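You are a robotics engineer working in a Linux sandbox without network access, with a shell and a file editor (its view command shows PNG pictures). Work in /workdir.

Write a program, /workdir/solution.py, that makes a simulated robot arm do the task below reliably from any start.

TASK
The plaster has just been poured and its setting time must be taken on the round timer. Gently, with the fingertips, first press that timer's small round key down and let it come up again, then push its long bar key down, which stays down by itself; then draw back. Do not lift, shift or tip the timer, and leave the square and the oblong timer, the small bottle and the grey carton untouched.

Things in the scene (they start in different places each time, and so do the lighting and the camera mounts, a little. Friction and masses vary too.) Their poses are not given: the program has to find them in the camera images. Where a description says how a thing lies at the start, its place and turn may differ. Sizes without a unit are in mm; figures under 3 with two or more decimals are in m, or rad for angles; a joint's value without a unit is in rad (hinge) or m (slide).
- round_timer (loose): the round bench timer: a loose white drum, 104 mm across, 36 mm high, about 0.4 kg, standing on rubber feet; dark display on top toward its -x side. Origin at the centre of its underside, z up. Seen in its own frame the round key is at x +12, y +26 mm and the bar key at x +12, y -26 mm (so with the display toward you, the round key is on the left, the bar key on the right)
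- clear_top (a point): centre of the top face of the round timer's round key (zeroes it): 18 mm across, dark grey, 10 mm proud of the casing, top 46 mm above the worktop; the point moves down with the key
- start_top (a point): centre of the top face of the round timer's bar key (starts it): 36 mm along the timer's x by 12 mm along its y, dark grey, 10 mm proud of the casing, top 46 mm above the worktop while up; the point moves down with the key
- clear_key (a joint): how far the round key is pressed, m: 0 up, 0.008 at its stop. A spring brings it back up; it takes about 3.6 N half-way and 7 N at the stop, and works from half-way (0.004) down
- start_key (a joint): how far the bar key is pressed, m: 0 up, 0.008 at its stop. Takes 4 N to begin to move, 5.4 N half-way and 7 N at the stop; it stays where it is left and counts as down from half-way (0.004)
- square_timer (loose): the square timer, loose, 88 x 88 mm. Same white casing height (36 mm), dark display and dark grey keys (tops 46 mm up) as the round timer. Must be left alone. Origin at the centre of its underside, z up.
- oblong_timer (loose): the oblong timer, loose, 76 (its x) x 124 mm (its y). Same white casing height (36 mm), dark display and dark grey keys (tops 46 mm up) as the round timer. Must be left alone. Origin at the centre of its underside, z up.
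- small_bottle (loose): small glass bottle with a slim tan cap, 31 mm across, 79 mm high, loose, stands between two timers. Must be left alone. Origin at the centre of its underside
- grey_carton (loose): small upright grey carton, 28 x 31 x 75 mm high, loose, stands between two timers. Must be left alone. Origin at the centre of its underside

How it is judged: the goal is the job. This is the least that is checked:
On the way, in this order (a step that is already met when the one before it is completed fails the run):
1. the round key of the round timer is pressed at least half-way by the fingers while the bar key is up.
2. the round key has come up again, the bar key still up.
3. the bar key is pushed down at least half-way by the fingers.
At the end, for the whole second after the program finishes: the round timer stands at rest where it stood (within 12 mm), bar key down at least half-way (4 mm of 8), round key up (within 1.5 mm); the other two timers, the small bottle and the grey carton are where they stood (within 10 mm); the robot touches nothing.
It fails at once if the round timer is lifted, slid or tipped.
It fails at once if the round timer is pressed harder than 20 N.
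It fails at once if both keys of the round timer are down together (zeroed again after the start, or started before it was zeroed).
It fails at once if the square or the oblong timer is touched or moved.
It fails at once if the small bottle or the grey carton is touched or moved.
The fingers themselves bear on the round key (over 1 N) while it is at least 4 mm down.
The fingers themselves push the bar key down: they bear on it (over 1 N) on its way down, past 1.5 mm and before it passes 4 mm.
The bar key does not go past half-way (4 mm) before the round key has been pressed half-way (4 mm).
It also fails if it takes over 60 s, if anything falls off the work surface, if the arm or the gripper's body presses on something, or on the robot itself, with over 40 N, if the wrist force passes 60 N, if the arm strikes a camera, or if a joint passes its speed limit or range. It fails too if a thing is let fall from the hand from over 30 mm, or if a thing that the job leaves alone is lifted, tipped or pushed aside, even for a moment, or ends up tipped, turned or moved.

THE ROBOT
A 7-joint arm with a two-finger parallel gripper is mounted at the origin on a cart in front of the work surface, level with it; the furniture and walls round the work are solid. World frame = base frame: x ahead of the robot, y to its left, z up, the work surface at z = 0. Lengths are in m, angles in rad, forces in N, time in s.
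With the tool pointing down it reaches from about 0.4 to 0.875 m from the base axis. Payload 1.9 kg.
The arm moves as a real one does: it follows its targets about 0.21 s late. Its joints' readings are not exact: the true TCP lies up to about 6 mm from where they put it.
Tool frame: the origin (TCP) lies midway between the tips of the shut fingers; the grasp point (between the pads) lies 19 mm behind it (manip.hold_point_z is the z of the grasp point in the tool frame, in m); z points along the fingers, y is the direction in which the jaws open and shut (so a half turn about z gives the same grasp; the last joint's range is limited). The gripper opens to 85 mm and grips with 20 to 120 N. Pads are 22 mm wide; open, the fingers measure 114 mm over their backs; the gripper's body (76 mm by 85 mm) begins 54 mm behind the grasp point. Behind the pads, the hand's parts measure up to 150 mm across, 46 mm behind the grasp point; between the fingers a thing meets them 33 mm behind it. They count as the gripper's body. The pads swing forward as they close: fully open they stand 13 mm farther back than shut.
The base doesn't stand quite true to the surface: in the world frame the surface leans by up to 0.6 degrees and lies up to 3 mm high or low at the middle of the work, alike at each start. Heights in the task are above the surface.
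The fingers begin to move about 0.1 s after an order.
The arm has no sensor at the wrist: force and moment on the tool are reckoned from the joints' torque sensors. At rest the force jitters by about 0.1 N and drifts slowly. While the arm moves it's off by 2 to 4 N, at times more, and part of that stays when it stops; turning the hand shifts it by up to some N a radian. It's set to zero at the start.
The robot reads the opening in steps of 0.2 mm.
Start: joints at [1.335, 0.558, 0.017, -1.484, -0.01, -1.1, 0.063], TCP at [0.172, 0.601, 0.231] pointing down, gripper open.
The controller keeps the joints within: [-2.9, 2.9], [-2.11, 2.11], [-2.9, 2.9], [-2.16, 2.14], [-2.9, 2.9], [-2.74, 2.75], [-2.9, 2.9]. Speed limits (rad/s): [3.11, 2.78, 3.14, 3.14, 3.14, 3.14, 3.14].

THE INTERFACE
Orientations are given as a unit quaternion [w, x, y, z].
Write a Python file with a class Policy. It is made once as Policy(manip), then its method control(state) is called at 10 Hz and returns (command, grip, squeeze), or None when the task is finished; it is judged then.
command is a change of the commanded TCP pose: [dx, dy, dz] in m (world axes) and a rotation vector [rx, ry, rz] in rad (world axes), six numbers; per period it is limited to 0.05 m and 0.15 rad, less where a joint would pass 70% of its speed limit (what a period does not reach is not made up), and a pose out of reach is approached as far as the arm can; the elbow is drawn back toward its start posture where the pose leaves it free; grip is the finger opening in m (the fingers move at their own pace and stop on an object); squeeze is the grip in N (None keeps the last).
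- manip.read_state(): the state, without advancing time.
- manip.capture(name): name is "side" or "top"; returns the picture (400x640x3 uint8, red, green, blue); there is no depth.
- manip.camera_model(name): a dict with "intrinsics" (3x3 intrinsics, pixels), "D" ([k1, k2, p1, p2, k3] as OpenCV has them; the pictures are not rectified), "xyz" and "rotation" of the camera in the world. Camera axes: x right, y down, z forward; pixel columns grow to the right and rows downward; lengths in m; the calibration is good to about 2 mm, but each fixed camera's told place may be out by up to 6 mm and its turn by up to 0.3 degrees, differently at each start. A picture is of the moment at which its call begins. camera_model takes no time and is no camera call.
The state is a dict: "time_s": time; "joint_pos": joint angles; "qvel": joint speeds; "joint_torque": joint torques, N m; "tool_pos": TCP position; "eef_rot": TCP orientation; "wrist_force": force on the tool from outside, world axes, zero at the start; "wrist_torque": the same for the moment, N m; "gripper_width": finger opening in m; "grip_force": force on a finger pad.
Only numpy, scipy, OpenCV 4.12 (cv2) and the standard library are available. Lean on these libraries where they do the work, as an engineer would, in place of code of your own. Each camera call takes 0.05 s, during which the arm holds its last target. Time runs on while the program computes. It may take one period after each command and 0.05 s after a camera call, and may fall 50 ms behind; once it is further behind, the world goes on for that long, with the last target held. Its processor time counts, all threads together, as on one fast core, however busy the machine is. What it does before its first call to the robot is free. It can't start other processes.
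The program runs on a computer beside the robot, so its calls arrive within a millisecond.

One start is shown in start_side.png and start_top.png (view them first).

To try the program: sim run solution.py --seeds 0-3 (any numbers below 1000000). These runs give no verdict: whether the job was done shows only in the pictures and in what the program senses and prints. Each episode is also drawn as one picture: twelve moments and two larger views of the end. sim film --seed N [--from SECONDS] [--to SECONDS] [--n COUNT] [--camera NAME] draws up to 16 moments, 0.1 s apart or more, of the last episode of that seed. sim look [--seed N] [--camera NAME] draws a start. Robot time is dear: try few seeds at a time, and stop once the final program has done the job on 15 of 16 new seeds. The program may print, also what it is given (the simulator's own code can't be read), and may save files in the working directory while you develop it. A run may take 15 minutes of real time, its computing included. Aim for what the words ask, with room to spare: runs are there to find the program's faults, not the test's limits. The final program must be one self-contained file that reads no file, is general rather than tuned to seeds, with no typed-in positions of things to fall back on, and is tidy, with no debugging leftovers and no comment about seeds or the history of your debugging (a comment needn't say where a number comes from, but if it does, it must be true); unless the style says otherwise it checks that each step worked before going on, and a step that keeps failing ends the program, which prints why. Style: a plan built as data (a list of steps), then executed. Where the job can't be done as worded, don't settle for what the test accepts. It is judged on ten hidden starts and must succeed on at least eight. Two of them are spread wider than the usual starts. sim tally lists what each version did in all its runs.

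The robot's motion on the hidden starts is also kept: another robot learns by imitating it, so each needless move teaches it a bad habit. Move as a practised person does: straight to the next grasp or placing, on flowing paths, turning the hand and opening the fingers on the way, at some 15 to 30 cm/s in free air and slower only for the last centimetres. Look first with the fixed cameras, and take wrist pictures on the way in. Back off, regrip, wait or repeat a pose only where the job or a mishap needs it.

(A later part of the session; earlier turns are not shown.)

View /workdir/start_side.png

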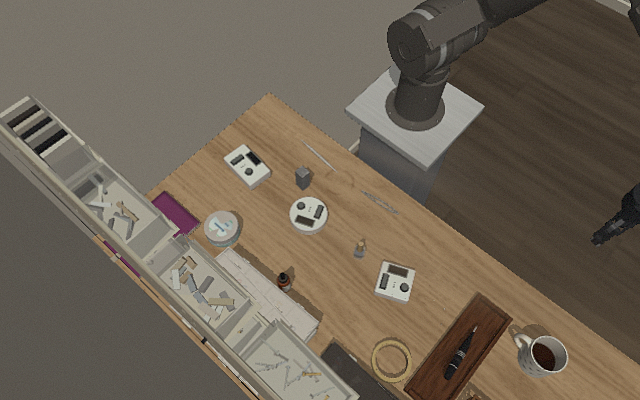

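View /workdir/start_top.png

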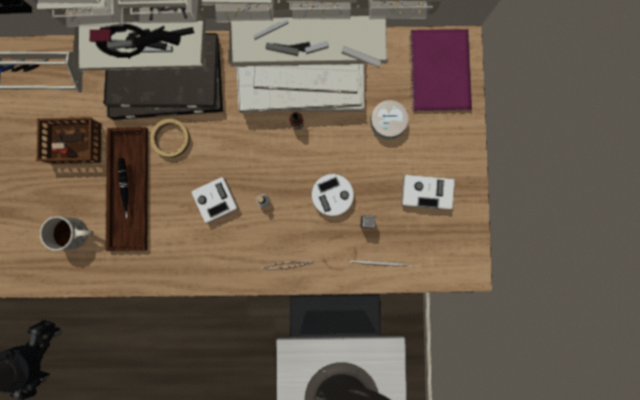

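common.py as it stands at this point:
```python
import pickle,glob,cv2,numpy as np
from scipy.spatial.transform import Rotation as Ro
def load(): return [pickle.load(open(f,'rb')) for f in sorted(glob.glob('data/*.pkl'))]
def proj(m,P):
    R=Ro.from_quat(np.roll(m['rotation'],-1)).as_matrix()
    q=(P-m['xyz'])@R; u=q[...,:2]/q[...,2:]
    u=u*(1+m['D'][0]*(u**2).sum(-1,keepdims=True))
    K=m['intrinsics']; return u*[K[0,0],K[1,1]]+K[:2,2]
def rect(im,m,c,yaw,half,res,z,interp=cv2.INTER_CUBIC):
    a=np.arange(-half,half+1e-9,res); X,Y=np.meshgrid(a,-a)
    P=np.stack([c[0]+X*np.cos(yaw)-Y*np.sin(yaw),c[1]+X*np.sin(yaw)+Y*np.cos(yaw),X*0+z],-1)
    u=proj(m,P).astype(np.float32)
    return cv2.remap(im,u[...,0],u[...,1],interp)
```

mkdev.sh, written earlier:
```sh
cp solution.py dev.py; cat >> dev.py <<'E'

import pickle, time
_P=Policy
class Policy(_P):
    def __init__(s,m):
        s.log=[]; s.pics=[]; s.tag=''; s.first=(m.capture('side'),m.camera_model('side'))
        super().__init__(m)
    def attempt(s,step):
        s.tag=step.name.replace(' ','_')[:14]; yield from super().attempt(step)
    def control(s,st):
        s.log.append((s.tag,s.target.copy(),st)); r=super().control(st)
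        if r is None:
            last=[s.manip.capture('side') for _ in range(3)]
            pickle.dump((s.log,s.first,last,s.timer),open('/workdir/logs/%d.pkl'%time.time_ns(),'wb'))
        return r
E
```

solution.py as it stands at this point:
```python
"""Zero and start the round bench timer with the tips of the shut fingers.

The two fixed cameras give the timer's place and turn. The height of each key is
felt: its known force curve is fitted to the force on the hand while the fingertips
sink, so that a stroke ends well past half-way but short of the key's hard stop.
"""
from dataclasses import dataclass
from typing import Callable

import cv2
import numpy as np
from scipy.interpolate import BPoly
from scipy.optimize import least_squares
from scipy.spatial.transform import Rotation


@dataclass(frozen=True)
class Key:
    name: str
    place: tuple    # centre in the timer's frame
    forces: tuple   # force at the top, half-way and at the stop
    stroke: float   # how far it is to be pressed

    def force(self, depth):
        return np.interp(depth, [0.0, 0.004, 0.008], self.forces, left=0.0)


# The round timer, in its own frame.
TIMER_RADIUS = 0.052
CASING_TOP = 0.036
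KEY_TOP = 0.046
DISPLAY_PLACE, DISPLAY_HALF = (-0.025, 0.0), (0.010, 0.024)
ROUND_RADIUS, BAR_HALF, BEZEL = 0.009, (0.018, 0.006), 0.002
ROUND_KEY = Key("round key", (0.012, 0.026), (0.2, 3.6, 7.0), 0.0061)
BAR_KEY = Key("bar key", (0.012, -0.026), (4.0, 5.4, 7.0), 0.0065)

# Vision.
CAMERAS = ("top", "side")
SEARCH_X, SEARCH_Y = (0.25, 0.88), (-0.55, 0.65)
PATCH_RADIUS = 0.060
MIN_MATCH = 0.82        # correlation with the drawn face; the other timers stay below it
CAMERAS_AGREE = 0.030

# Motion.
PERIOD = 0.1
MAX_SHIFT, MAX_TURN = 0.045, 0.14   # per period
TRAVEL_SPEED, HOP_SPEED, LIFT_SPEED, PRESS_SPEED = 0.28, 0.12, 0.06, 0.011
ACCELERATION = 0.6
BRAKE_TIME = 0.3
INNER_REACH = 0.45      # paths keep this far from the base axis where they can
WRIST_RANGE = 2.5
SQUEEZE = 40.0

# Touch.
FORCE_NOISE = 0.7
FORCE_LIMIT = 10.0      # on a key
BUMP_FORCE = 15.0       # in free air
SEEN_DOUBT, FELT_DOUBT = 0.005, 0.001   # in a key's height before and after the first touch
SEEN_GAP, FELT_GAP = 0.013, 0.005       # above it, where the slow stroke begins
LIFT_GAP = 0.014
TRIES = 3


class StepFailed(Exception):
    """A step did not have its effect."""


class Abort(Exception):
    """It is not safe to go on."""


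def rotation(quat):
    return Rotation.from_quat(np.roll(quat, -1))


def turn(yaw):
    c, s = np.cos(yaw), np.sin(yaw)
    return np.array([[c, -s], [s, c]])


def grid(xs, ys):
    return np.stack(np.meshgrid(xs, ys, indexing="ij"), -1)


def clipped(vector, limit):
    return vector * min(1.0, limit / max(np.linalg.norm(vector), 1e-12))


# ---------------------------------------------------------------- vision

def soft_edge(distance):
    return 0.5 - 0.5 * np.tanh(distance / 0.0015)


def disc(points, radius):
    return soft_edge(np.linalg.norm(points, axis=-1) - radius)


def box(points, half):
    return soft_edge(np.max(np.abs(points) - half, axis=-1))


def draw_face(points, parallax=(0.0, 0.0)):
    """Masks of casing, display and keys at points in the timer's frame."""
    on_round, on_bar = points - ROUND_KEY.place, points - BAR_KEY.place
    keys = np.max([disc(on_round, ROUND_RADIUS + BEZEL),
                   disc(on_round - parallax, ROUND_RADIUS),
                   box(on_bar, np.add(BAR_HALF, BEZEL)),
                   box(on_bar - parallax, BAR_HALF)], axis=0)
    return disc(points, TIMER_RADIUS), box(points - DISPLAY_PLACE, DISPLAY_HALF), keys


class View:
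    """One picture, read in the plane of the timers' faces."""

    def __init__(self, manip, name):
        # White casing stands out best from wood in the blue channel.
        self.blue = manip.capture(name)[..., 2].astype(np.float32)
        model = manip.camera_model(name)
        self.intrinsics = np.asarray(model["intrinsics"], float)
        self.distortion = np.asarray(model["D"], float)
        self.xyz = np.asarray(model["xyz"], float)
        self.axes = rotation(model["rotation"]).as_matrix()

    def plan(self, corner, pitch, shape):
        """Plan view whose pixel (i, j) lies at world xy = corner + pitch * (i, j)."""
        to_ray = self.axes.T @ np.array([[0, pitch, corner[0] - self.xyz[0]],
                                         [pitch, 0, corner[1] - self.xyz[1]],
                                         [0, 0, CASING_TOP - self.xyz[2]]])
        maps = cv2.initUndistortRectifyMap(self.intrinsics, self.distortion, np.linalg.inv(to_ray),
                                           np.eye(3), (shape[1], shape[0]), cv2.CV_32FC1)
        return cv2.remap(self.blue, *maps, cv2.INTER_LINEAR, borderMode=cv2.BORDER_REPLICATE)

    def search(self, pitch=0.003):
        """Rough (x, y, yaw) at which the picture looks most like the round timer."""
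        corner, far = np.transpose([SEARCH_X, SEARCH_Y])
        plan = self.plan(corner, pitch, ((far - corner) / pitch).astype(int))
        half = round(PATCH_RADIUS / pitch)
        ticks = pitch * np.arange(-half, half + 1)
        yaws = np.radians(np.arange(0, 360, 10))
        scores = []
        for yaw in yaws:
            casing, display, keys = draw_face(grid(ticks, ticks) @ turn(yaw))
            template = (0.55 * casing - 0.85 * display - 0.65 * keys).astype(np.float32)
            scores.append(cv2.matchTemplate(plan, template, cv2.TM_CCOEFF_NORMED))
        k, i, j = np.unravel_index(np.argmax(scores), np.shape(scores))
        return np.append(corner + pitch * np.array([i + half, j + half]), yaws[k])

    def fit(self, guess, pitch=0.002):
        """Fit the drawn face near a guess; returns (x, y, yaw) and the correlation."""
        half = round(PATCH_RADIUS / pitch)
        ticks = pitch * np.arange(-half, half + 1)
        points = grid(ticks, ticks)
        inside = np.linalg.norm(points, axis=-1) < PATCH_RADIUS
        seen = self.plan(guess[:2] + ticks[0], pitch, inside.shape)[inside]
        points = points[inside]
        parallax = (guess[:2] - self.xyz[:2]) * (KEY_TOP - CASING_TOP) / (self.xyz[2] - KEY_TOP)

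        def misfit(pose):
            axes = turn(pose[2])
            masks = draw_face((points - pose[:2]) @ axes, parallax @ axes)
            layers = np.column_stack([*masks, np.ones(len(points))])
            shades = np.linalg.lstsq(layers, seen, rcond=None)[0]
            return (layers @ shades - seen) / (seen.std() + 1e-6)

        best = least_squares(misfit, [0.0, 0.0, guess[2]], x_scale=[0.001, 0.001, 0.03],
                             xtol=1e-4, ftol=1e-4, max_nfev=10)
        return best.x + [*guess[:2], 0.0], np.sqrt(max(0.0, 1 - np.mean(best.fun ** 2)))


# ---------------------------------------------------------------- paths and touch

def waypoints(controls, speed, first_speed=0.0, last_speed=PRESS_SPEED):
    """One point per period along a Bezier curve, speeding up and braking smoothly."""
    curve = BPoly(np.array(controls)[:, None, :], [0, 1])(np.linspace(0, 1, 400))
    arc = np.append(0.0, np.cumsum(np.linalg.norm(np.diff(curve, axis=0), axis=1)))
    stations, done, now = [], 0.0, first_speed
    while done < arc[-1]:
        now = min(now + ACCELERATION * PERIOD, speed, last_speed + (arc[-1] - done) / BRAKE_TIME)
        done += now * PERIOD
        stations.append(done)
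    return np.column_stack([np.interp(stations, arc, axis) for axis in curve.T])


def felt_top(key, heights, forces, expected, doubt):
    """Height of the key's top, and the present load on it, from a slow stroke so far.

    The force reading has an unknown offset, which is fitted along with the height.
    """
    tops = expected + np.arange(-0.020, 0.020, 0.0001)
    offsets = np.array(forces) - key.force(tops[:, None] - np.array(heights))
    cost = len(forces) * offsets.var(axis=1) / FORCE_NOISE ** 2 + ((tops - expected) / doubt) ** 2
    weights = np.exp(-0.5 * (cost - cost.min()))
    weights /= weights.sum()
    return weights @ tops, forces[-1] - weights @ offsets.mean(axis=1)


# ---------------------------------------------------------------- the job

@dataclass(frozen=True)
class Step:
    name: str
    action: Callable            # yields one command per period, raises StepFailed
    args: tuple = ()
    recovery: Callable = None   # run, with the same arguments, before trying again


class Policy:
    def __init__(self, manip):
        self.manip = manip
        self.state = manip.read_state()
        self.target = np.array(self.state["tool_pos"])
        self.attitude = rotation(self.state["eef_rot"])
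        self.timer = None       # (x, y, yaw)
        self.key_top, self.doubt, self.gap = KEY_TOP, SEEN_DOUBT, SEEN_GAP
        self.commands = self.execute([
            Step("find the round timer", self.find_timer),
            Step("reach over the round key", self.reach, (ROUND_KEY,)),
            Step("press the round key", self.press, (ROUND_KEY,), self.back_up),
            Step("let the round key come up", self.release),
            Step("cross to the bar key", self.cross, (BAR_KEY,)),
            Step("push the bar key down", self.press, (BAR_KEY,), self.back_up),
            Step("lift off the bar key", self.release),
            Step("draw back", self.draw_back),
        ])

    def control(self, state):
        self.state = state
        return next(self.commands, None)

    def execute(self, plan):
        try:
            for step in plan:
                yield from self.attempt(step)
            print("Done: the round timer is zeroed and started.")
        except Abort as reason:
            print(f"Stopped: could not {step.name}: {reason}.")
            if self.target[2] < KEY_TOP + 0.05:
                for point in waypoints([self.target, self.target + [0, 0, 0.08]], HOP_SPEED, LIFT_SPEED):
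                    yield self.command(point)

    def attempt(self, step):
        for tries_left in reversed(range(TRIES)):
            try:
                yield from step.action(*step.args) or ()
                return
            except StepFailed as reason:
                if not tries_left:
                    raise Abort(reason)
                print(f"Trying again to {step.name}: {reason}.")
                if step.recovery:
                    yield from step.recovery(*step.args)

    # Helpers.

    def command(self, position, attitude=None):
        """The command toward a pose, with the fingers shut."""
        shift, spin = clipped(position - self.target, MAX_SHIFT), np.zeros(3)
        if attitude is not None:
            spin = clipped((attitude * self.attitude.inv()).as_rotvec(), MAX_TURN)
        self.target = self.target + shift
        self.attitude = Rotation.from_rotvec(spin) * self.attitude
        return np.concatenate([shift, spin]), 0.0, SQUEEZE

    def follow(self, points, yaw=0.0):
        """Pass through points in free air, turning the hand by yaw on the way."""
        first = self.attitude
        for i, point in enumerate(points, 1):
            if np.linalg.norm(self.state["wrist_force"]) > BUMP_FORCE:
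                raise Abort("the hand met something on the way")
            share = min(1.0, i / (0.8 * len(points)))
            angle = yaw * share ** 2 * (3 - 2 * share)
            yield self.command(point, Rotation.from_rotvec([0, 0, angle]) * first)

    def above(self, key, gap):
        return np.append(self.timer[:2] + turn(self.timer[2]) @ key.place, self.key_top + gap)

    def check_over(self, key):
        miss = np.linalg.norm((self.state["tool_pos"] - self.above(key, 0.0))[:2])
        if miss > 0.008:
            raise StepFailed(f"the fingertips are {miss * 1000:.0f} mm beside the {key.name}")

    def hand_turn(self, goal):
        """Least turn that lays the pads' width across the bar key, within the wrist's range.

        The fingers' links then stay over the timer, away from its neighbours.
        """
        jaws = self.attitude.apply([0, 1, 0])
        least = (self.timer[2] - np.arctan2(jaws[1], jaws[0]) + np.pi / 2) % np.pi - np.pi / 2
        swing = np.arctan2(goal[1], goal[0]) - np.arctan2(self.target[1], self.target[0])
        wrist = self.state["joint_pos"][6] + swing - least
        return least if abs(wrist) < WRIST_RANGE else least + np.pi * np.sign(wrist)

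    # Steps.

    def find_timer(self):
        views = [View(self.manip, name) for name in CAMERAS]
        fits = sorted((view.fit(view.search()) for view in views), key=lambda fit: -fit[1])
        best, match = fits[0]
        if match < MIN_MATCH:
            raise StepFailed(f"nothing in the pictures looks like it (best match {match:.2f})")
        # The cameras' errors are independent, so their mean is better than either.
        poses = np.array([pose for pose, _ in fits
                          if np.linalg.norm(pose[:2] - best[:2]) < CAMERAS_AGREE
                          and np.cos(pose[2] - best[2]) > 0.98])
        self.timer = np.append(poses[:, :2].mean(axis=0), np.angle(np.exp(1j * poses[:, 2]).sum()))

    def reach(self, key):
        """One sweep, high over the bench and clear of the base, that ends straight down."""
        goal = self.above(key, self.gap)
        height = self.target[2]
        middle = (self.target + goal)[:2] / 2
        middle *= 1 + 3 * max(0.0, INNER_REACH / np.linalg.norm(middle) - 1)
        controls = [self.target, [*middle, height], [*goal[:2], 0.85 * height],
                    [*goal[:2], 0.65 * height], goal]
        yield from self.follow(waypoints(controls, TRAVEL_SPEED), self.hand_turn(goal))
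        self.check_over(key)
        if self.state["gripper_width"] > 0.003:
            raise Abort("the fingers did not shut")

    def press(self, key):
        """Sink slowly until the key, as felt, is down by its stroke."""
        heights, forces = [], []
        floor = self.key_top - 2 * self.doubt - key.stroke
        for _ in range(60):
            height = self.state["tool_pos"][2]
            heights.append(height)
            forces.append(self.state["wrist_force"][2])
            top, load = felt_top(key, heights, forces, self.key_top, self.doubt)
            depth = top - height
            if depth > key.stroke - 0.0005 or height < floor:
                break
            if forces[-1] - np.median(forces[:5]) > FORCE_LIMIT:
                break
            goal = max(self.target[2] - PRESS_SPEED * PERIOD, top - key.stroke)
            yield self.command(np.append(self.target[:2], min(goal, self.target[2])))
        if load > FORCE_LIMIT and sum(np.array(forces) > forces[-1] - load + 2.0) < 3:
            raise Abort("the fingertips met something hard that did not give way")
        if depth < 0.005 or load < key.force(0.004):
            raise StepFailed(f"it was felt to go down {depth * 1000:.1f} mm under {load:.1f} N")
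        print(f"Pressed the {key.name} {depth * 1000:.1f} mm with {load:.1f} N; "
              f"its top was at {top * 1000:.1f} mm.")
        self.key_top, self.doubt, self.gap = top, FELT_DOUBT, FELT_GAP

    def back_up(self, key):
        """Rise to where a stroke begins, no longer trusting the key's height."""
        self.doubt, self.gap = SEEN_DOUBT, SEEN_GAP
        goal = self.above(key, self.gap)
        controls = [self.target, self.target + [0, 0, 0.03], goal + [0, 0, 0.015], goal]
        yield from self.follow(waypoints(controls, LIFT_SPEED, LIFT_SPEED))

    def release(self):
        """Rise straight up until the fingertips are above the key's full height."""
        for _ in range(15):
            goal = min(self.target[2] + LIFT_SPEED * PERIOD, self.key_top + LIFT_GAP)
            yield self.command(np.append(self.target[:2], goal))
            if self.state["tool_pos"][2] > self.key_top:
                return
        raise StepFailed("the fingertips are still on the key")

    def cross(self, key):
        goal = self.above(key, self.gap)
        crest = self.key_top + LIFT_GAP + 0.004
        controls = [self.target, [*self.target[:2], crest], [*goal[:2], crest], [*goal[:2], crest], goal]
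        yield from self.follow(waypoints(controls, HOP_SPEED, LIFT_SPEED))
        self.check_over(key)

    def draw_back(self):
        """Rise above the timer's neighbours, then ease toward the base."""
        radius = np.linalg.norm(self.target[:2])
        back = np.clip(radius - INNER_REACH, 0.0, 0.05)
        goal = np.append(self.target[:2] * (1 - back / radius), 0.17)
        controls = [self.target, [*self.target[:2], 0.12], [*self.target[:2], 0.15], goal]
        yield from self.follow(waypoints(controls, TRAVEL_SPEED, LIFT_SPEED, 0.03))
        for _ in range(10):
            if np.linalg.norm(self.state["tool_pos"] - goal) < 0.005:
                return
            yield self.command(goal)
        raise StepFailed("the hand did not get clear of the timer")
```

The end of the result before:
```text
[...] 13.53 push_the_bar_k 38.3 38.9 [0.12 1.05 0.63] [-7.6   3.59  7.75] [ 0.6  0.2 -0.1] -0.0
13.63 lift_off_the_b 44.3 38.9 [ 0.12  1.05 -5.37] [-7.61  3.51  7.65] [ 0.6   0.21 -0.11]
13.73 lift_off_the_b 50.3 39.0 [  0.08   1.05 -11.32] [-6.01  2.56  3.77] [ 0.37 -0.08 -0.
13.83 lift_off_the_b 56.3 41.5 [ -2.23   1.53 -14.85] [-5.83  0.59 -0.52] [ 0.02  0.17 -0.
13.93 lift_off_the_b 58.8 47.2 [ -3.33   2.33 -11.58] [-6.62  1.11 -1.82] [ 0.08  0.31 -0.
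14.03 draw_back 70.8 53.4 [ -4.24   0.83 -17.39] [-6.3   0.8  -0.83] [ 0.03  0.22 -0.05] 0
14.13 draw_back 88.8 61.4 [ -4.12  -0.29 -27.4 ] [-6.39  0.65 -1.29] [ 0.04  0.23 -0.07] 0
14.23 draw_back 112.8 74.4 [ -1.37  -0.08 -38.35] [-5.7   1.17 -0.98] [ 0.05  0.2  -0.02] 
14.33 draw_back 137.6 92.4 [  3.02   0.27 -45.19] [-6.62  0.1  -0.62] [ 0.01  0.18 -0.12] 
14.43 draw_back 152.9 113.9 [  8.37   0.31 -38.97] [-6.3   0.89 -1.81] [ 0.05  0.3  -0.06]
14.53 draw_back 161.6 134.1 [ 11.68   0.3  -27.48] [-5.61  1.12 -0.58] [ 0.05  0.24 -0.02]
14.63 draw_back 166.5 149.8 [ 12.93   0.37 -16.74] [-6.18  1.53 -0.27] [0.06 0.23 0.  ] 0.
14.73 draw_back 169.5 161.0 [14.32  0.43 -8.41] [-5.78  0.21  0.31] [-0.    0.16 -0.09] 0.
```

```bash
cd /workdir; python3 -c "import matplotlib; print(matplotlib.__version__)"; cat > an.py <<'E'
import pickle,glob,numpy as np
np.set_printoptions(precision=2,suppress=True,linewidth=220)
fs=sorted(glob.glob('logs/*'))
for f,(a,b) in ((fs[2],(2.9,5.6)),(fs[1],(4,6.3)),(fs[2],(14.6,16.7)),(fs[0],(4.1,6.2))):
    log=pickle.load(open(f,'rb'))[0]; L=[(c,s) for t,c,s in log if a<s['time_s']<b]
    t0=L[0][1]['joint_torque']; print(t0, L[0][1]['joint_pos'])
    for c,s in L: print('%.2f'%(s['tool_pos'][2]*1e3),s['joint_torque']-t0,s['wrist_force'],s['wrist_torque'],s['qvel']*1e3)
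E
python3 an.py
```

```text
[ -6.59 -35.89   1.98  -2.93  -3.43   1.91  -0.53] [ 0.64  0.7  -0.   -1.76  0.   -0.69 -1.03]
63.58 [0. 0. 0. 0. 0. 0. 0.] [ 0.51  0.5  -0.23] [-0.02  0.03  0.04] [ -0.43  43.43   0.45  -9.32  -0.55  47.29 -12.36]
61.53 [ 4.14  2.01 -3.47 -0.04  1.14  0.06 -0.04] [ 0.65 -0.18 -0.12] [ 0.02  0.04 -0.02] [-0.5  25.39  1.34 -3.84 -0.09 28.77 -9.92]
60.18 [ 8.73  4.32 -8.23 -0.26  2.65  0.05 -0.04] [ 0.65 -0.19  0.21] [ 0.01  0.03 -0.01] [  0.38  20.17  -0.34  -1.71  -0.18  24.26 -10.  ]
58.89 [ 14.3    4.76 -13.81  -0.38   4.48   0.03  -0.07] [ 0.78 -0.48  0.57] [ 0.02 -0.   -0.02] [ 0.24 21.63 -0.27 -2.66 -0.26 21.   -9.93]
57.60 [ 20.72   4.46 -17.25  -0.59   6.65  -0.03  -0.08] [ 0.97 -0.22  0.81] [ 0.03  0.01 -0.03] [ -0.89  21.85 -21.81  -1.42  -1.22  20.78  -8.36]
56.53 [ 23.35   4.14 -14.52  -0.81   7.53  -0.07  -0.05] [ 1.56 -0.26  0.66] [ 0.    0.01 -0.01] [ 12.99  21.15 -30.12  -1.97  55.89  21.22  -8.46]
55.38 [ 21.85   4.45 -14.56  -0.72   7.34  -0.02  -0.09] [ 1.55 -0.79  0.98] [ 0.02 -0.   -0.06] [ 20.11  20.51 -14.62  -2.21  22.63  21.81  -8.8 ]
54.25 [ 21.25   4.79 -14.96  -1.04   7.38  -0.08  -0.09] [ 1.73 -0.64  1.45] [ 0.03 -0.02 -0.05] [ 16.35  18.96 -11.34  -1.51  16.87  21.44  -8.79]
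53.14 [ 21.15   4.61 -14.99  -0.86   7.34  -0.04  -0.09] [ 1.37 -0.78  1.28] [ 0.04 -0.03 -0.06] [ 11.41  19.5  -11.67  -2.28  14.21  22.14  -7.31]
52.03 [ 20.86   4.91 -15.2   -1.     7.36  -0.06  -0.06] [ 0.86 -0.31  1.9 ] [ 0.01 -0.11 -0.02] [  7.83  19.18 -10.89  -1.17  11.44  20.18  -7.33]
50.93 [ 20.97   5.02 -15.18  -1.15   7.37  -0.09  -0.06] [ 1.02 -0.28  2.09] [ 0.01 -0.11 -0.02] [ 6.03 18.9  -8.59 -1.04 10.02 20.46 -6.3 ]
49.83 [ 21.27   4.69 -15.04  -1.07   7.34  -0.07  -0.07] [ 1.31 -0.59  1.63] [ 0.02 -0.07 -0.05] [ 5.05 18.25 -7.92 -2.36  9.8  20.25 -6.86]
48.73 [ 21.33   4.96 -14.97  -1.26   7.39  -0.1   -0.09] [ 1.33 -0.62  2.2 ] [ 0.02 -0.1  -0.05] [ 4.84 19.13 -7.88 -1.57  9.3  19.75 -7.72]
47.62 [ 21.03   5.07 -15.19  -1.32   7.39  -0.11  -0.07] [ 0.87 -0.3   2.46] [ 0.01 -0.15 -0.02] [ 3.37 19.01 -7.25 -1.73  9.28 20.59 -7.21]
46.53 [ 21.33   4.89 -15.04  -1.53   7.43  -0.16  -0.06] [ 1.81 -0.36  2.24] [ 0.01 -0.08 -0.03] [ 4.06 18.07 -7.79 -1.97  7.88 20.56 -6.78]
45.43 [ 21.11   5.15 -15.2   -1.94   7.5   -0.24  -0.03] [2.04 0.15 2.72] [-0.01 -0.12  0.02] [ 4.43 18.32 -6.77 -2.07  8.72 20.04 -6.65]
44.32 [ 20.89   5.25 -15.34  -2.     7.5   -0.27  -0.  ] [1.75 0.45 2.98] [-0.02 -0.14  0.04] [ 3.97 18.85 -6.28 -1.08  7.56 18.92 -6.95]
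43.24 [ 20.89   4.43 -15.41  -2.09   7.53  -0.29   0.02] [1.99 0.57 2.86] [-0.02 -0.13  0.05] [ 5.09 17.59 -6.57 -0.98  7.   17.74 -6.63]
42.36 [ 21.03   4.8  -15.25  -2.23   7.53  -0.25  -0.  ] [2.11 0.38 3.6 ] [-0.02 -0.08  0.04] [ 4.44 14.07 -5.62 -0.66  7.21 13.03 -5.64]
41.63 [ 21.02   4.96 -15.22  -2.21   7.53  -0.19  -0.01] [2.07 0.34 3.82] [-0.04 -0.04  0.04] [ 3.69 12.77 -7.43 -0.58  6.65 13.59 -4.79]
41.00 [ 21.05   4.96 -15.18  -2.18   7.53  -0.15  -0.01] [1.9  0.16 4.25] [-0.04 -0.03  0.02] [ 3.42  9.8  -5.78  0.28  6.67 11.11 -5.37]
40.49 [ 20.95   5.   -15.27  -2.11   7.54  -0.15   0.01] [1.89 0.44 4.24] [-0.06  0.01  0.04] [ 3.9   7.86 -5.26  1.24  6.4   8.68 -5.94]
40.08 [ 21.02   5.34 -15.16  -1.9    7.53  -0.15  -0.01] [1.93 0.24 4.61] [-0.05 -0.    0.02] [ 4.12  6.62 -5.6  -1.21  7.1   7.24 -4.98]
39.73 [ 21.02   5.58 -15.12  -1.61   7.53  -0.19  -0.02] [1.87 0.26 5.12] [-0.02 -0.04  0.02] [ 3.53  5.88 -4.93  0.2   6.43  6.39 -4.5 ]
39.43 [ 20.96   5.56 -15.19  -1.22   7.55  -0.26  -0.01] [1.95 0.41 5.28] [ 0.01 -0.08  0.02] [ 3.07  5.22 -5.11 -0.14  5.76  4.3  -4.91]
39.21 [ 20.77   5.85 -15.3   -0.75   7.57  -0.35  -0.01] [1.94 0.79 5.68] [ 0.02 -0.15  0.04] [ 3.3   3.73 -4.46  0.05  5.73  3.97 -4.72]
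39.05 [ 20.74   6.   -15.36  -0.06   7.58  -0.44  -0.  ] [2.1  0.96 5.72] [ 0.07 -0.2   0.04] [ 3.96  2.55 -4.59  0.56  5.55  1.98 -4.74]
[-14.66 -32.41   5.42  -0.62  -5.16   3.24   0.57] [ 0.19  0.7  -0.21 -1.83  0.23 -0.64 -0.21]
61.28 [0. 0. 0. 0. 0. 0. 0.] [-7.    1.64  0.25] [0.04 0.16 0.  ] [-37.68   5.06  56.7  -22.19 -63.98  38.11  42.07]
60.14 [-0.05  2.18  0.2  -0.2   0.02 -0.02 -0.01] [-6.58  1.5  -0.06] [0.04 0.17 0.  ] [-35.76   2.73  54.69 -20.49 -57.31  34.73  41.28]
58.98 [ 0.02  2.23  0.26 -0.15  0.02 -0.01 -0.02] [-6.62  1.29 -0.23] [ 0.04  0.19 -0.02] [-34.26   5.87  52.11 -19.28 -51.16  32.89  39.58]
57.74 [-0.06  1.85  0.26  0.01 -0.01  0.05 -0.02] [-7.14  1.57  0.09] [ 0.04  0.18 -0.02] [-32.43   7.06  49.31 -19.37 -47.59  31.77  38.13]
56.52 [ 0.14  1.29  0.39  0.31 -0.02  0.13 -0.04] [-7.41  1.25 -0.51] [ 0.05  0.23 -0.04] [-31.02   6.43  47.04 -18.26 -42.84  31.    35.27]
55.36 [ 0.41  1.28  0.62  0.27  0.01  0.11 -0.09] [-7.29  0.86 -0.59] [ 0.03  0.23 -0.07] [-30.11   6.23  45.37 -17.36 -42.61  30.98  35.66]
54.24 [ 0.51  1.65  0.79  0.13  0.02  0.09 -0.09] [-7.28  0.75 -0.12] [ 0.02  0.2  -0.09] [-29.52   5.69  43.74 -16.63 -39.49  29.85  33.49]
53.13 [ 0.3   1.62  0.62  0.1   0.02  0.08 -0.06] [-7.29  1.   -0.15] [ 0.03  0.2  -0.05] [-27.86   6.44  42.2  -16.51 -37.74  31.77  32.43]
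52.03 [ 0.26  2.08  0.67 -0.31  0.06 -0.02 -0.04] [-6.98  1.11  0.55] [ 0.03  0.13 -0.04] [-27.43   7.64  39.64 -15.5  -35.89  30.76  30.5 ]
50.92 [ 0.55  2.07  0.96 -0.29  0.06 -0.03 -0.08] [-7.1   0.64  0.65] [ 0.    0.12 -0.09] [-26.47   7.58  39.5  -15.76 -34.78  30.94  29.13]
49.82 [ 0.71  2.25  1.12 -0.55  0.11 -0.12 -0.1 ] [-6.75  0.4   0.96] [-0.01  0.11 -0.09] [-24.73   8.52  37.4  -15.04 -33.49  27.87  28.73]
48.72 [ 0.49  2.42  0.99 -0.78  0.12 -0.17 -0.08] [-6.51  0.77  1.26] [-0.    0.07 -0.07] [-24.18   9.1   36.35 -14.36 -31.52  28.76  27.31]
47.62 [ 0.09  2.56  0.68 -0.95  0.11 -0.18 -0.02] [-6.5   1.44  1.56] [ 0.02  0.04 -0.02] [-24.14   9.02  34.97 -13.8  -31.58  28.13  27.65]
46.52 [ 0.12  2.54  0.69 -0.93  0.1  -0.19 -0.03] [-6.64  1.45  1.54] [ 0.01  0.05 -0.02] [-23.09  10.58  34.05 -13.15 -30.12  27.07  25.58]
45.42 [ 0.52  2.61  1.12 -0.9   0.14 -0.18 -0.07] [-6.7   0.72  1.7 ] [-0.01  0.04 -0.07] [-22.11   9.8   33.44 -14.34 -28.49  29.24  24.6 ]
44.32 [ 0.38  2.57  0.96 -1.04  0.14 -0.22 -0.05] [-6.47  0.99  1.82] [-0.01  0.03 -0.06] [-20.34  10.58  31.69 -12.69 -28.07  26.83  23.32]
43.25 [ 0.58  2.91  1.3  -0.86  0.13 -0.05 -0.08] [-7.27  0.81  2.85] [-0.01  0.09 -0.09] [-20.69   9.93  30.33 -11.64 -27.27  25.7   23.3 ]
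42.23 [ 0.58  2.02  1.21 -0.96  0.15 -0.04 -0.07] [-7.41  0.98  3.81] [ 0.    0.09 -0.08] [-18.42   8.    28.3  -10.49 -26.32  20.89  22.63]
41.55 [ 0.79  1.73  1.42 -1.11  0.17 -0.06 -0.11] [-7.27  0.61  4.18] [ 0.01  0.09 -0.11] [-17.16   1.03  25.41  -8.43 -28.03  14.06  23.83]
41.17 [ 0.59  0.12  1.4  -1.11  0.15 -0.02 -0.09] [-7.46  0.86  4.53] [ 0.03  0.09 -0.08] [-15.68  -0.47  23.6   -8.76 -26.73  10.37  22.09]
40.83 [ 0.7  -2.73  1.54 -1.23  0.16 -0.09 -0.11] [-7.44  0.68  4.93] [ 0.02  0.06 -0.11] [-14.89   0.08  23.43  -7.27 -26.19   8.83  23.02]
40.51 [ 0.6  -6.85  1.43 -1.48  0.17 -0.18 -0.1 ] [-6.99  0.91  4.9 ] [ 0.04  0.   -0.09] [-14.78  -0.55  21.78  -7.21 -25.67   6.73  21.76]
40.21 [  0.53 -11.88   1.4   -1.72   0.16  -0.28  -0.1 ] [-6.77  1.04  5.11] [ 0.06 -0.09 -0.11] [-14.51   0.66  21.77  -6.57 -24.23   8.27  21.4 ]
[ -2.79 -33.54   6.25  23.38  -3.69   1.8    0.53] [ 0.73  0.74 -0.02 -1.68  0.02 -0.72 -0.97]
58.56 [0. 0. 0. 0. 0. 0. 0.] [1.41 0.83 0.6 ] [-0.04  0.02  0.06] [ 0.59 37.99 -0.44  0.43 -0.69 33.62  0.39]
56.50 [-1.44 -2.45 -0.43 -0.58  0.15  0.06 -0.04] [1.38 0.53 0.05] [-0.03  0.06  0.04] [ 0.03 29.23  0.94  0.29 -0.04 27.99  0.07]
55.02 [-3.37 -1.8  -0.97 -1.42  0.25  0.17 -0.07] [0.45 0.28 0.05] [-0.02  0.01  0.02] [-0.09 20.36  0.07 -0.01 -0.97 24.75 -0.08]
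53.89 [-5.18 -0.9  -1.4  -3.09  0.44  0.13 -0.08] [0.66 0.49 0.01] [-0.02  0.03  0.04] [-0.42 17.29  0.8  -0.29 -0.09 23.63 -0.52]
52.87 [-7.34 -0.44 -1.88 -5.06  0.62  0.14 -0.08] [0.2  0.71 0.4 ] [-0.03 -0.02  0.06] [ 0.23 16.34  0.09 -0.02  0.69 23.    0.07]
51.85 [-9.51 -0.51 -2.33 -7.26  0.75  0.15 -0.08] [-0.3   0.93  0.46] [-0.04 -0.04  0.08] [-0.07 17.37  0.2   0.16 -0.13 21.22 -0.35]
50.82 [-11.21  -0.38  -2.26 -10.02   0.97   0.15  -0.12] [-0.07  0.64  0.79] [-0.02 -0.06  0.05] [ 0.46 16.56  0.04 -0.14 -0.57 22.07 -0.47]
49.81 [-13.37  -0.66  -2.56 -13.03   1.15   0.13  -0.13] [-0.05  1.05  0.5 ] [-0.05 -0.02  0.08] [-0.33 17.32  0.76  0.49  0.18 20.    0.64]
48.80 [-13.7   -0.32  -2.36 -16.68   1.42   0.07  -0.15] [0.43 0.95 1.04] [-0.04 -0.04  0.07] [-2.6  17.37  2.59  0.83 -0.8  20.42  0.42]
47.80 [-11.26  -0.01  -2.68 -20.45   1.61   0.05  -0.14] [-0.1   1.25  1.52] [-0.06 -0.12  0.11] [-9.76 15.91 -0.45 -0.41  0.35 21.11  0.38]
46.80 [-11.29  -0.21  -2.65 -24.37   1.8    0.07  -0.16] [-0.25  1.31  1.38] [-0.06 -0.11  0.1 ] [-4.27 17.78  0.26  0.35  0.61 20.28  0.25]
45.80 [-11.21  -0.33  -2.35 -28.56   1.98   0.13  -0.24] [-0.19  0.79  1.33] [-0.04 -0.09  0.06] [-0.54 16.52  0.44 -0.59  0.91 21.62 -0.32]
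44.46 [-11.72  -0.42  -2.69 -26.96   2.21   0.06  -0.21] [-0.24  1.64  0.79] [-0.08 -0.06  0.13] [ -0.71  15.12  -0.01 -30.2   -0.49  17.17  -0.78]
42.89 [-11.72  -0.38  -2.55 -26.75   2.48   0.06  -0.24] [-0.24  1.89  1.37] [-0.08 -0.1   0.15] [ -0.59  15.94   0.37 -12.55   0.    21.09   0.27]
41.67 [-11.55   0.1   -2.17 -27.22   2.77   0.01  -0.29] [-0.37  1.59  2.19] [-0.07 -0.18  0.13] [ 0.22 17.4  -0.42 -6.94 -0.06 19.5   0.39]
40.51 [-11.4   -0.11  -1.88 -27.1    3.     0.05  -0.37] [-0.34  1.47  1.78] [-0.07 -0.14  0.11] [-0.35 16.32  1.06 -5.32 -0.16 19.85  0.26]
39.37 [-10.7   -0.13  -1.09 -27.2    3.32   0.01  -0.45] [0.56 0.8  1.8 ] [-0.04 -0.12  0.07] [ 0.18 16.65 -0.48 -4.4   0.06 19.88 -1.27]
38.25 [-10.9   -0.48  -1.01 -27.15   3.55   0.04  -0.49] [0.41 1.11 1.4 ] [-0.04 -0.07  0.09] [ 0.27 17.51  0.1  -4.87 -0.64 18.83  0.33]
37.31 [-10.99   2.    -0.75 -27.95   3.87   0.33  -0.53] [-0.48  1.17  6.64] [-0.07  0.14  0.08] [-0.72 14.28 -0.05  0.22  0.6  16.36  0.64]
36.48 [-10.7    2.77  -0.34 -28.73   3.97   0.8   -0.61] [-1.37 -0.06  7.13] [-0.22  0.39  0.05] [-0.11 15.96  0.45 -0.72  0.86 14.5  -0.82]
35.48 [-11.02   2.26  -0.45 -29.41   3.99   1.11  -0.6 ] [-2.63 -0.26  7.61] [-0.31  0.51  0.07] [-0.1  17.27  0.22 -0.08 -0.27 15.37 -0.42]
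[-13.45 -27.47   5.86  -6.61   3.76   1.21  -0.66] [ 0.04  0.63 -0.2  -1.97  0.22 -0.56 -1.18]
62.22 [0. 0. 0. 0. 0. 0. 0.] [ 2.5  -0.5   0.28] [-0.05 -0.41 -0.09] [-16.74  31.7   23.1  -11.49   3.53  44.61  -3.02]
60.55 [-0.33  2.07 -0.1  -0.3  -0.09 -0.05 -0.02] [ 2.86 -0.04  0.31] [ 0.01 -0.47 -0.11] [-13.82  23.06  18.27  -7.58   1.41  32.92  -0.53]
59.16 [-0.25  2.4   0.02 -0.4  -0.05 -0.13  0.01] [ 2.96 -0.31 -0.2 ] [-0.07 -0.51 -0.1 ] [-12.1   21.21  16.77  -8.78  -0.3   28.95   0.44]
57.85 [-0.16  1.93  0.14 -0.05 -0.05 -0.03  0.05] [ 2.46 -0.49 -0.76] [-0.11 -0.44 -0.08] [-12.47  20.26  15.49  -7.67  -0.07  28.62   0.07]
56.60 [ 0.02  2.2   0.39 -0.4  -0.07 -0.13  0.1 ] [ 2.7  -0.93 -0.03] [-0.15 -0.46 -0.08] [-10.24  19.27  14.28  -7.51   1.14  26.3    0.39]
55.41 [-0.03  2.11  0.39 -0.2  -0.19  0.    0.18] [ 2.33 -0.9   0.04] [-0.14 -0.4  -0.08] [-10.14  18.65  13.9   -7.25   0.57  26.13  -0.3 ]
54.26 [-0.03  2.25  0.39 -0.34 -0.34 -0.01  0.24] [ 2.45 -0.82  0.28] [-0.12 -0.41 -0.08] [-10.16  18.1   13.22  -7.07  -0.34  26.17  -0.44]
53.14 [ 0.05  2.06  0.46 -0.29 -0.45 -0.01  0.33] [ 2.38 -0.98 -0.08] [-0.16 -0.41 -0.07] [-10.02  17.82  12.62  -5.48  -0.26  25.46  -0.2 ]
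52.02 [ 0.    1.99  0.39 -0.37 -0.63 -0.05  0.39] [ 2.51 -0.89 -0.16] [-0.16 -0.43 -0.07] [-9.33 17.08 12.33 -7.42  1.35 26.43 -1.31]
50.92 [ 0.01  1.67  0.38 -0.05 -0.77  0.08  0.48] [ 2.04 -0.91 -0.51] [-0.16 -0.36 -0.05] [-8.86 17.14 12.06 -6.91 -0.32 25.47  0.1 ]
49.81 [ 0.14  1.8   0.54 -0.22 -0.86  0.03  0.57] [ 2.1  -1.17 -0.19] [-0.2  -0.37 -0.05] [-8.79 18.69 12.9  -6.48 -0.13 26.04  0.66]
48.71 [ 0.32  1.94  0.83 -0.18 -0.93  0.1   0.67] [ 1.88 -1.58  0.44] [-0.24 -0.31 -0.04] [-8.57 17.41 11.88 -6.76  0.07 25.53 -0.03]
47.61 [ 0.21  1.73  0.62 -0.42 -1.13 -0.03  0.72] [ 2.3  -1.34 -0.14] [-0.22 -0.4  -0.06] [-8.59 19.01 11.59 -6.57  0.38 25.6   0.26]
46.51 [ 0.2   1.78  0.65 -0.36 -1.23  0.06  0.79] [ 2.09 -1.25  0.19] [-0.21 -0.35 -0.06] [-9.22 17.63 11.51 -6.34  0.24 26.03  0.09]
45.41 [ 0.31  1.74  0.78 -0.6  -1.28 -0.08  0.84] [ 2.33 -1.66  0.06] [-0.27 -0.4  -0.05] [-8.54 18.06 11.44 -5.83 -0.15 25.9   0.16]
44.32 [ 0.24  1.72  0.74 -0.45 -1.39  0.07  0.9 ] [ 1.99 -1.33  0.66] [-0.22 -0.34 -0.04] [-8.2  18.45 11.71 -5.8  -0.75 24.99 -0.81]
43.25 [ 0.31  2.16  0.88 -0.93 -1.39 -0.09  0.92] [ 2.46 -1.54  1.25] [-0.26 -0.41 -0.06] [-8.27 18.31 11.82 -5.6  -1.19 23.61  1.35]
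42.18 [ 0.02  2.42  0.67 -0.73 -1.49  0.14  0.93] [ 2.01 -0.81  2.16] [-0.13 -0.32 -0.07] [-8.4  18.59 12.02 -4.7   0.6  26.54 -0.62]
41.11 [ 0.19  2.38  0.82 -1.13 -1.43  0.01  0.95] [ 2.33 -1.12  3.04] [-0.18 -0.37 -0.07] [-7.5  17.14 11.12 -5.04 -0.19 24.68  0.43]
40.16 [ 0.12  1.33  0.53 -1.16 -1.58  0.05  0.96] [ 2.23 -0.59  3.72] [-0.1  -0.36 -0.09] [-7.45 13.28  9.07 -4.31 -0.35 18.25  0.73]
39.58 [ 0.03  1.2   0.45 -1.21 -1.85  0.06  1.05] [ 2.2  -0.45  3.78] [-0.09 -0.37 -0.1 ] [-3.91  5.87  4.65 -2.8   0.5   8.65  0.38]
Traceback (most recent call last):
  File "<string>", line 1, in <module>
    import matplotlib; print(matplotlib.__version__)
    ^^^^^^^^^^^^^^^^^
ModuleNotFoundError: No module named 'matplotlib'
```

```bash
cd /workdir; cat > shift.py <<'E'
import pickle,glob,numpy as np,cv2,sys
import solution as S
from common import rect
class M:
    def __init__(s,im,m): s.im,s.m=im,m
    def capture(s,c): return s.im
    def camera_model(s,c): return s.m
def shift(f):
    log,(im,m),last,T=pickle.load(open(f,'rb'))
    v=S.View(M(im,m),'');a,ma=v.fit(T); a,ma=v.fit(a); b,mb=S.View(M(np.mean(last,0),m),'').fit(a)
    pic=np.vstack([rect(x,m,a,a[2],.065,.0005,.036) for x in(im,np.mean(last,0).astype(np.uint8))])
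    return ((b-a)*[1e3,1e3,57.3]).round(1),round(mb,2),pic
if __name__=='__main__':
    R=[shift(f) for f in sorted(glob.glob('logs/*'))[-int(sys.argv[1]):]]
    for r in R: print(r[:2])
    cv2.imwrite('v.png',np.hstack([r[2] for r in R])[...,::-1])
E
python3 shift.py 3
```

View /workdir/v.png

```text
(array([ 0.2,  0.3, -0.9]), np.float64(0.69))
(array([-0.1, -0. , -0.1]), np.float64(0.95))
(array([0.3, 0.4, 0.4]), np.float64(0.7))
```

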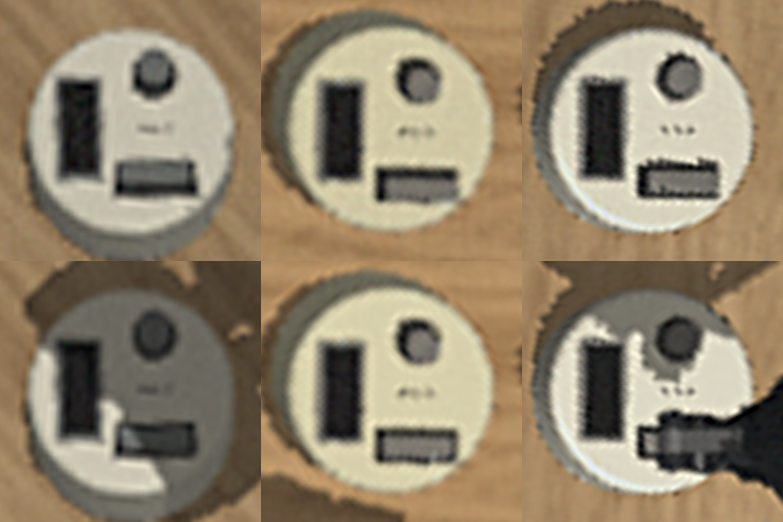

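```bash
cd /workdir; cat > ed.py <<'E'
s=open('solution.py').read()
def between(a,b,new):
    global s
    i=s.index(a); j=s.index(b,i); s=s[:i]+new+s[j:]
def rep(a,b):
    global s
    assert a in s,a; s=s.replace(a,b)
rep('0.0061)','0.0063)')
rep('0.28, 0.12, 0.06, 0.011','0.28, 0.15, 0.06, 0.010')
between('# Touch.','class StepFailed','''# Touch.
FORCE_JITTER = 0.25
FORCE_DRIFTS = ((0.25, 2.0), (1.2, 12.0), (10.0, np.inf))   # size in N, duration in periods
FORCE_LIMIT = 10.0      # on a key
BUMP_FORCE = 20.0       # in free air
COAST = 0.0013          # the lagging arm sinks this much more after the order to rise
SEEN_DOUBT, FELT_DOUBT = 0.005, 0.0015  # in a key's height before and after the first touch
SEEN_GAP, FELT_GAP = 0.012, 0.005       # above it, where the slow stroke begins
LIFT_GAP, HOP_GAP = 0.016, 0.035
TRIES = 3


''')
rep('''    return np.column_stack([np.interp(stations, arc, axis)''','''    stations = np.array(stations) * arc[-1] / done
    return np.column_stack([np.interp(stations, arc, axis)''')
between('def felt_top','# ---------------------------------------------------------------- the job','''def felt_top(key, heights, forces, expected, doubt):
    """Height of the key's top as told by a slow stroke so far.

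    The force reading drifts by as much as half the key's force. Candidate heights are
    weighed by how well what the key leaves unexplained passes for such a smooth drift.
    """
    tops = expected + np.arange(-0.020, 0.020, 0.0001)
    unexplained = np.array(forces) - key.force(tops[:, None] - np.array(heights))
    lags = toeplitz(np.arange(len(forces)))
    covariance = FORCE_JITTER ** 2 * np.eye(len(forces))
    for size, duration in FORCE_DRIFTS:
        covariance += size ** 2 * np.exp(-0.5 * (lags / duration) ** 2)
    cost = np.sum(unexplained @ np.linalg.inv(covariance) * unexplained, axis=1)
    return softmax(-0.5 * (cost + ((tops - expected) / doubt) ** 2)) @ tops


def load_on(heights, forces, top):
    """Force readings less the level they had just above the key."""
    free = [force for height, force in zip(heights, forces) if height > top] or forces[:1]
    return np.array(forces) - np.median(free[-3:])


''')
rep('from scipy.optimize','from scipy.linalg import toeplitz\nfrom scipy.optimize')
rep('import Rotation\n','import Rotation\nfrom scipy.special import softmax\n')
between('    def check_over','    def hand_turn','''    def arrive_over(self, key):
        """Check that the fingertips are over the key, waiting only if they lag far behind."""
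        for _ in range(10):
            miss = np.linalg.norm((self.state["tool_pos"] - self.above(key, 0.0))[:2])
            if miss < 0.006:
                return
            yield self.command(self.target)
        raise Abort(f"the fingertips stay {miss * 1000:.0f} mm beside the {key.name}")

    def rise(self, top):
        goal = min(self.target[2] + LIFT_SPEED * PERIOD, top + LIFT_GAP)
        return self.command(np.append(self.target[:2], goal))

''')
rep('        self.check_over(key)','        yield from self.arrive_over(key)')
between('    def press','    def draw_back','''    def press(self, key):
        """Sink at a steady pace and turn round once the key, as felt, is far enough down."""
        heights, forces = [], []
        floor = self.key_top - 2 * self.doubt - 0.002
        while True:
            heights.append(self.state["tool_pos"][2])
            forces.append(self.state["wrist_force"][2])
            top = felt_top(key, heights, forces, self.key_top, self.doubt)
            loads = load_on(heights, forces, top)
            far_enough = top - heights[-1] + COAST > key.stroke - PRESS_SPEED * PERIOD / 2
            missed = heights[-1] < floor and loads[-1] < 1.5
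            blocked = loads[-1] > FORCE_LIMIT or heights[-1] - self.target[2] > 0.012
            if far_enough or missed or blocked:
                break
            yield self.command(self.target - [0, 0, PRESS_SPEED * PERIOD])
        for _ in range(2):
            yield self.rise(max(top, self.key_top))
            heights.append(self.state["tool_pos"][2])
            forces.append(self.state["wrist_force"][2])
        depth, loads = top - min(heights), load_on(heights, forces, top)
        if blocked and depth < 0.005:
            raise Abort("the fingertips met something that did not give way")
        if depth < 0.005 or loads.max() < 0.9 * key.force(0.004):
            raise StepFailed(f"it was felt to go down {depth * 1000:.1f} mm under {loads.max():.1f} N")
        print(f"Pressed the {key.name} {depth * 1000:.1f} mm with {loads.max():.1f} N; "
              f"its top was at {top * 1000:.1f} mm.")
        self.key_top, self.doubt, self.gap = top, FELT_DOUBT, FELT_GAP
        self.pressing_force = max(forces)

    def release(self):
        """Rise straight up until the fingertips are above the key and no longer bear on it."""
        for _ in range(10):
            if (self.state["tool_pos"][2] > self.key_top
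                    and self.state["wrist_force"][2] < self.pressing_force - 2.0):
                return
            yield self.rise(self.key_top)
        raise StepFailed("the fingertips are still on the key")

    def hop(self, key):
        """An arch that comes straight down to where the stroke on the key begins."""
        goal = self.above(key, self.gap)
        crest = self.key_top + HOP_GAP
        controls = [self.target, [*self.target[:2], crest], [*goal[:2], crest + 0.01],
                    [*goal[:2], crest], goal]
        yield from self.follow(waypoints(controls, HOP_SPEED, LIFT_SPEED))
        yield from self.arrive_over(key)

''')
rep('self.back_up','self.hop'); rep('"cross to the bar key", self.cross','"hop to the bar key", self.hop')
rep('''SEEN_DOUBT, SEEN_GAP
        self.commands''','''SEEN_DOUBT, SEEN_GAP
        self.pressing_force = None
        self.commands''')
open('solution.py','w').write(s)
E
python3 ed.py; sh mkdev.sh
cat > replay.py <<'E'
import pickle,glob,numpy as np,solution as S,sys
np.set_printoptions(precision=1,suppress=True,linewidth=220)
for f in sorted(glob.glob('logs/*'))[-int(sys.argv[1]):]:
    log=pickle.load(open(f,'rb'))[0]
    for key,tag in((S.ROUND_KEY,'press'),(S.BAR_KEY,'push')):
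        L=[s for t,c,s in log if t.startswith(tag)][:28]
        z=[s['tool_pos'][2] for s in L];F=[s['wrist_force'][2] for s in L]
        print(tag,np.array(z)[-18:]*1e3);print('  top',np.array([S.felt_top(key,z[:n],F[:n],.046,.005) for n in range(1,len(z)+1)])[-18:]*1e3)
E
python3 replay.py 3; sim run dev.py --seeds 0-3
```

```text
press [49.8 48.7 47.6 46.5 45.4 44.3 43.2 42.2 41.1 40.2 39.6 39.4 39.2 39.1 39.  38.9 38.8 38.8]
  top [44.4 46.2 43.  42.7 41.8 42.4 43.8 44.5 44.5 44.5 44.6 44.6 44.6 44.6 44.6 44.5 44.5 44.6]
push [49.1 48.1 47.1 46.1 45.1 44.1 42.9 41.6 40.4 39.8 39.5 39.4 39.2 39.1 38.9 38.8 38.7 38.5]
  top [45.4 46.8 51.7 50.4 50.3 44.5 44.5 44.5 44.5 44.5 44.5 44.5 44.5 44.5 44.5 44.5 44.5 44.5]
press [55.4 54.2 53.1 52.  50.9 49.8 48.7 47.6 46.5 45.4 44.3 43.3 42.2 41.6 41.2 40.8 40.5 40.2]
  top [45.7 45.7 45.3 46.8 45.2 44.7 44.3 43.8 42.6 41.9 41.2 43.6 44.1 44.1 44.1 44.1 44.2 44.2]
push [41.9 40.8 39.9 39.4 39.2 39.1 39.1 39.1 39.1 39.1 39.1 39.1 39.1 39.1 39.  39.  39.  39. ]
  top [44.6 44.6 44.6 44.6 44.6 44.6 44.6 44.6 44.6 44.6 44.6 44.6 44.6 44.6 44.6 44.6 44.6 44.6]
press [49.8 48.7 47.6 46.5 45.4 44.3 43.2 42.4 41.6 41.  40.5 40.1 39.7 39.4 39.2 39.1 38.9 38.9]
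  top [44.1 44.1 43.6 42.5 42.3 41.7 40.3 41.6 41.7 42.1 41.7 42.  42.3 42.4 42.3 42.3 42.3 42.2]
push [41.1 40.  38.9 38.1 37.9 37.8 37.7 37.7 37.7 37.7 37.7 37.7 37.7 37.7 37.7 37.7 37.7 37.7]
  top [42.5 42.5 42.5 42.5 42.5 42.5 42.5 42.5 42.5 42.5 42.5 42.5 42.5 42.5 42.5 42.5 42.5 42.5]
seed 0: ran (11.72 s, 0.12 s of it while the program computed)
  peaks (forces smoothed over 0.04 s; joint_speed as a share of its limit): {'wrist_N': 6.01, 'joint_speed': 0.2}
  printed:
    Pressed the round key 5.5 mm with 4.0 N; its top was at 44.5 mm.
    Pressed the bar key 6.2 mm with 6.4 N; its top was at 44.8 mm.
    Done: the round timer is zeroed and started.
seed 1: ran (11.63 s, 0.13 s of it while the program computed)
  peaks (forces smoothed over 0.04 s; joint_speed as a share of its limit): {'wrist_N': 5.93, 'joint_speed': 0.2}
  printed:
    Pressed the round key 5.4 mm with 4.4 N; its top was at 44.4 mm.
    Pressed the bar key 6.2 mm with 5.8 N; its top was at 44.7 mm.
    Done: the round timer is zeroed and started.
seed 2: ran (11.02 s, 0.12 s of it while the program computed)
  peaks (forces smoothed over 0.04 s; joint_speed as a share of its limit): {'wrist_N': 6.11, 'joint_speed': 0.23}
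  printed:
    Pressed the round key 5.8 mm with 4.5 N; its top was at 41.9 mm.
    Pressed the bar key 6.3 mm with 5.7 N; its top was at 42.9 mm.
    Done: the round timer is zeroed and started.
seed 3: ran (11.22 s, 0.12 s of it while the program computed)
  peaks (forces smoothed over 0.04 s; joint_speed as a share of its limit): {'wrist_N': 7.26, 'joint_speed': 0.32}
  printed:
    Pressed the round key 5.3 mm with 4.7 N; its top was at 43.3 mm.
    Pressed the bar key 6.2 mm with 5.9 N; its top was at 43.6 mm.
    Done: the round timer is zeroed and started.
seed 0 drawn, picture: /workdir/pics/film_24_0.png
seed 1 drawn, picture: /workdir/pics/film_24_1.png
seed 2 drawn, picture: /workdir/pics/film_24_2.png
seed 3 drawn, picture: /workdir/pics/film_24_3.png
4 run
```

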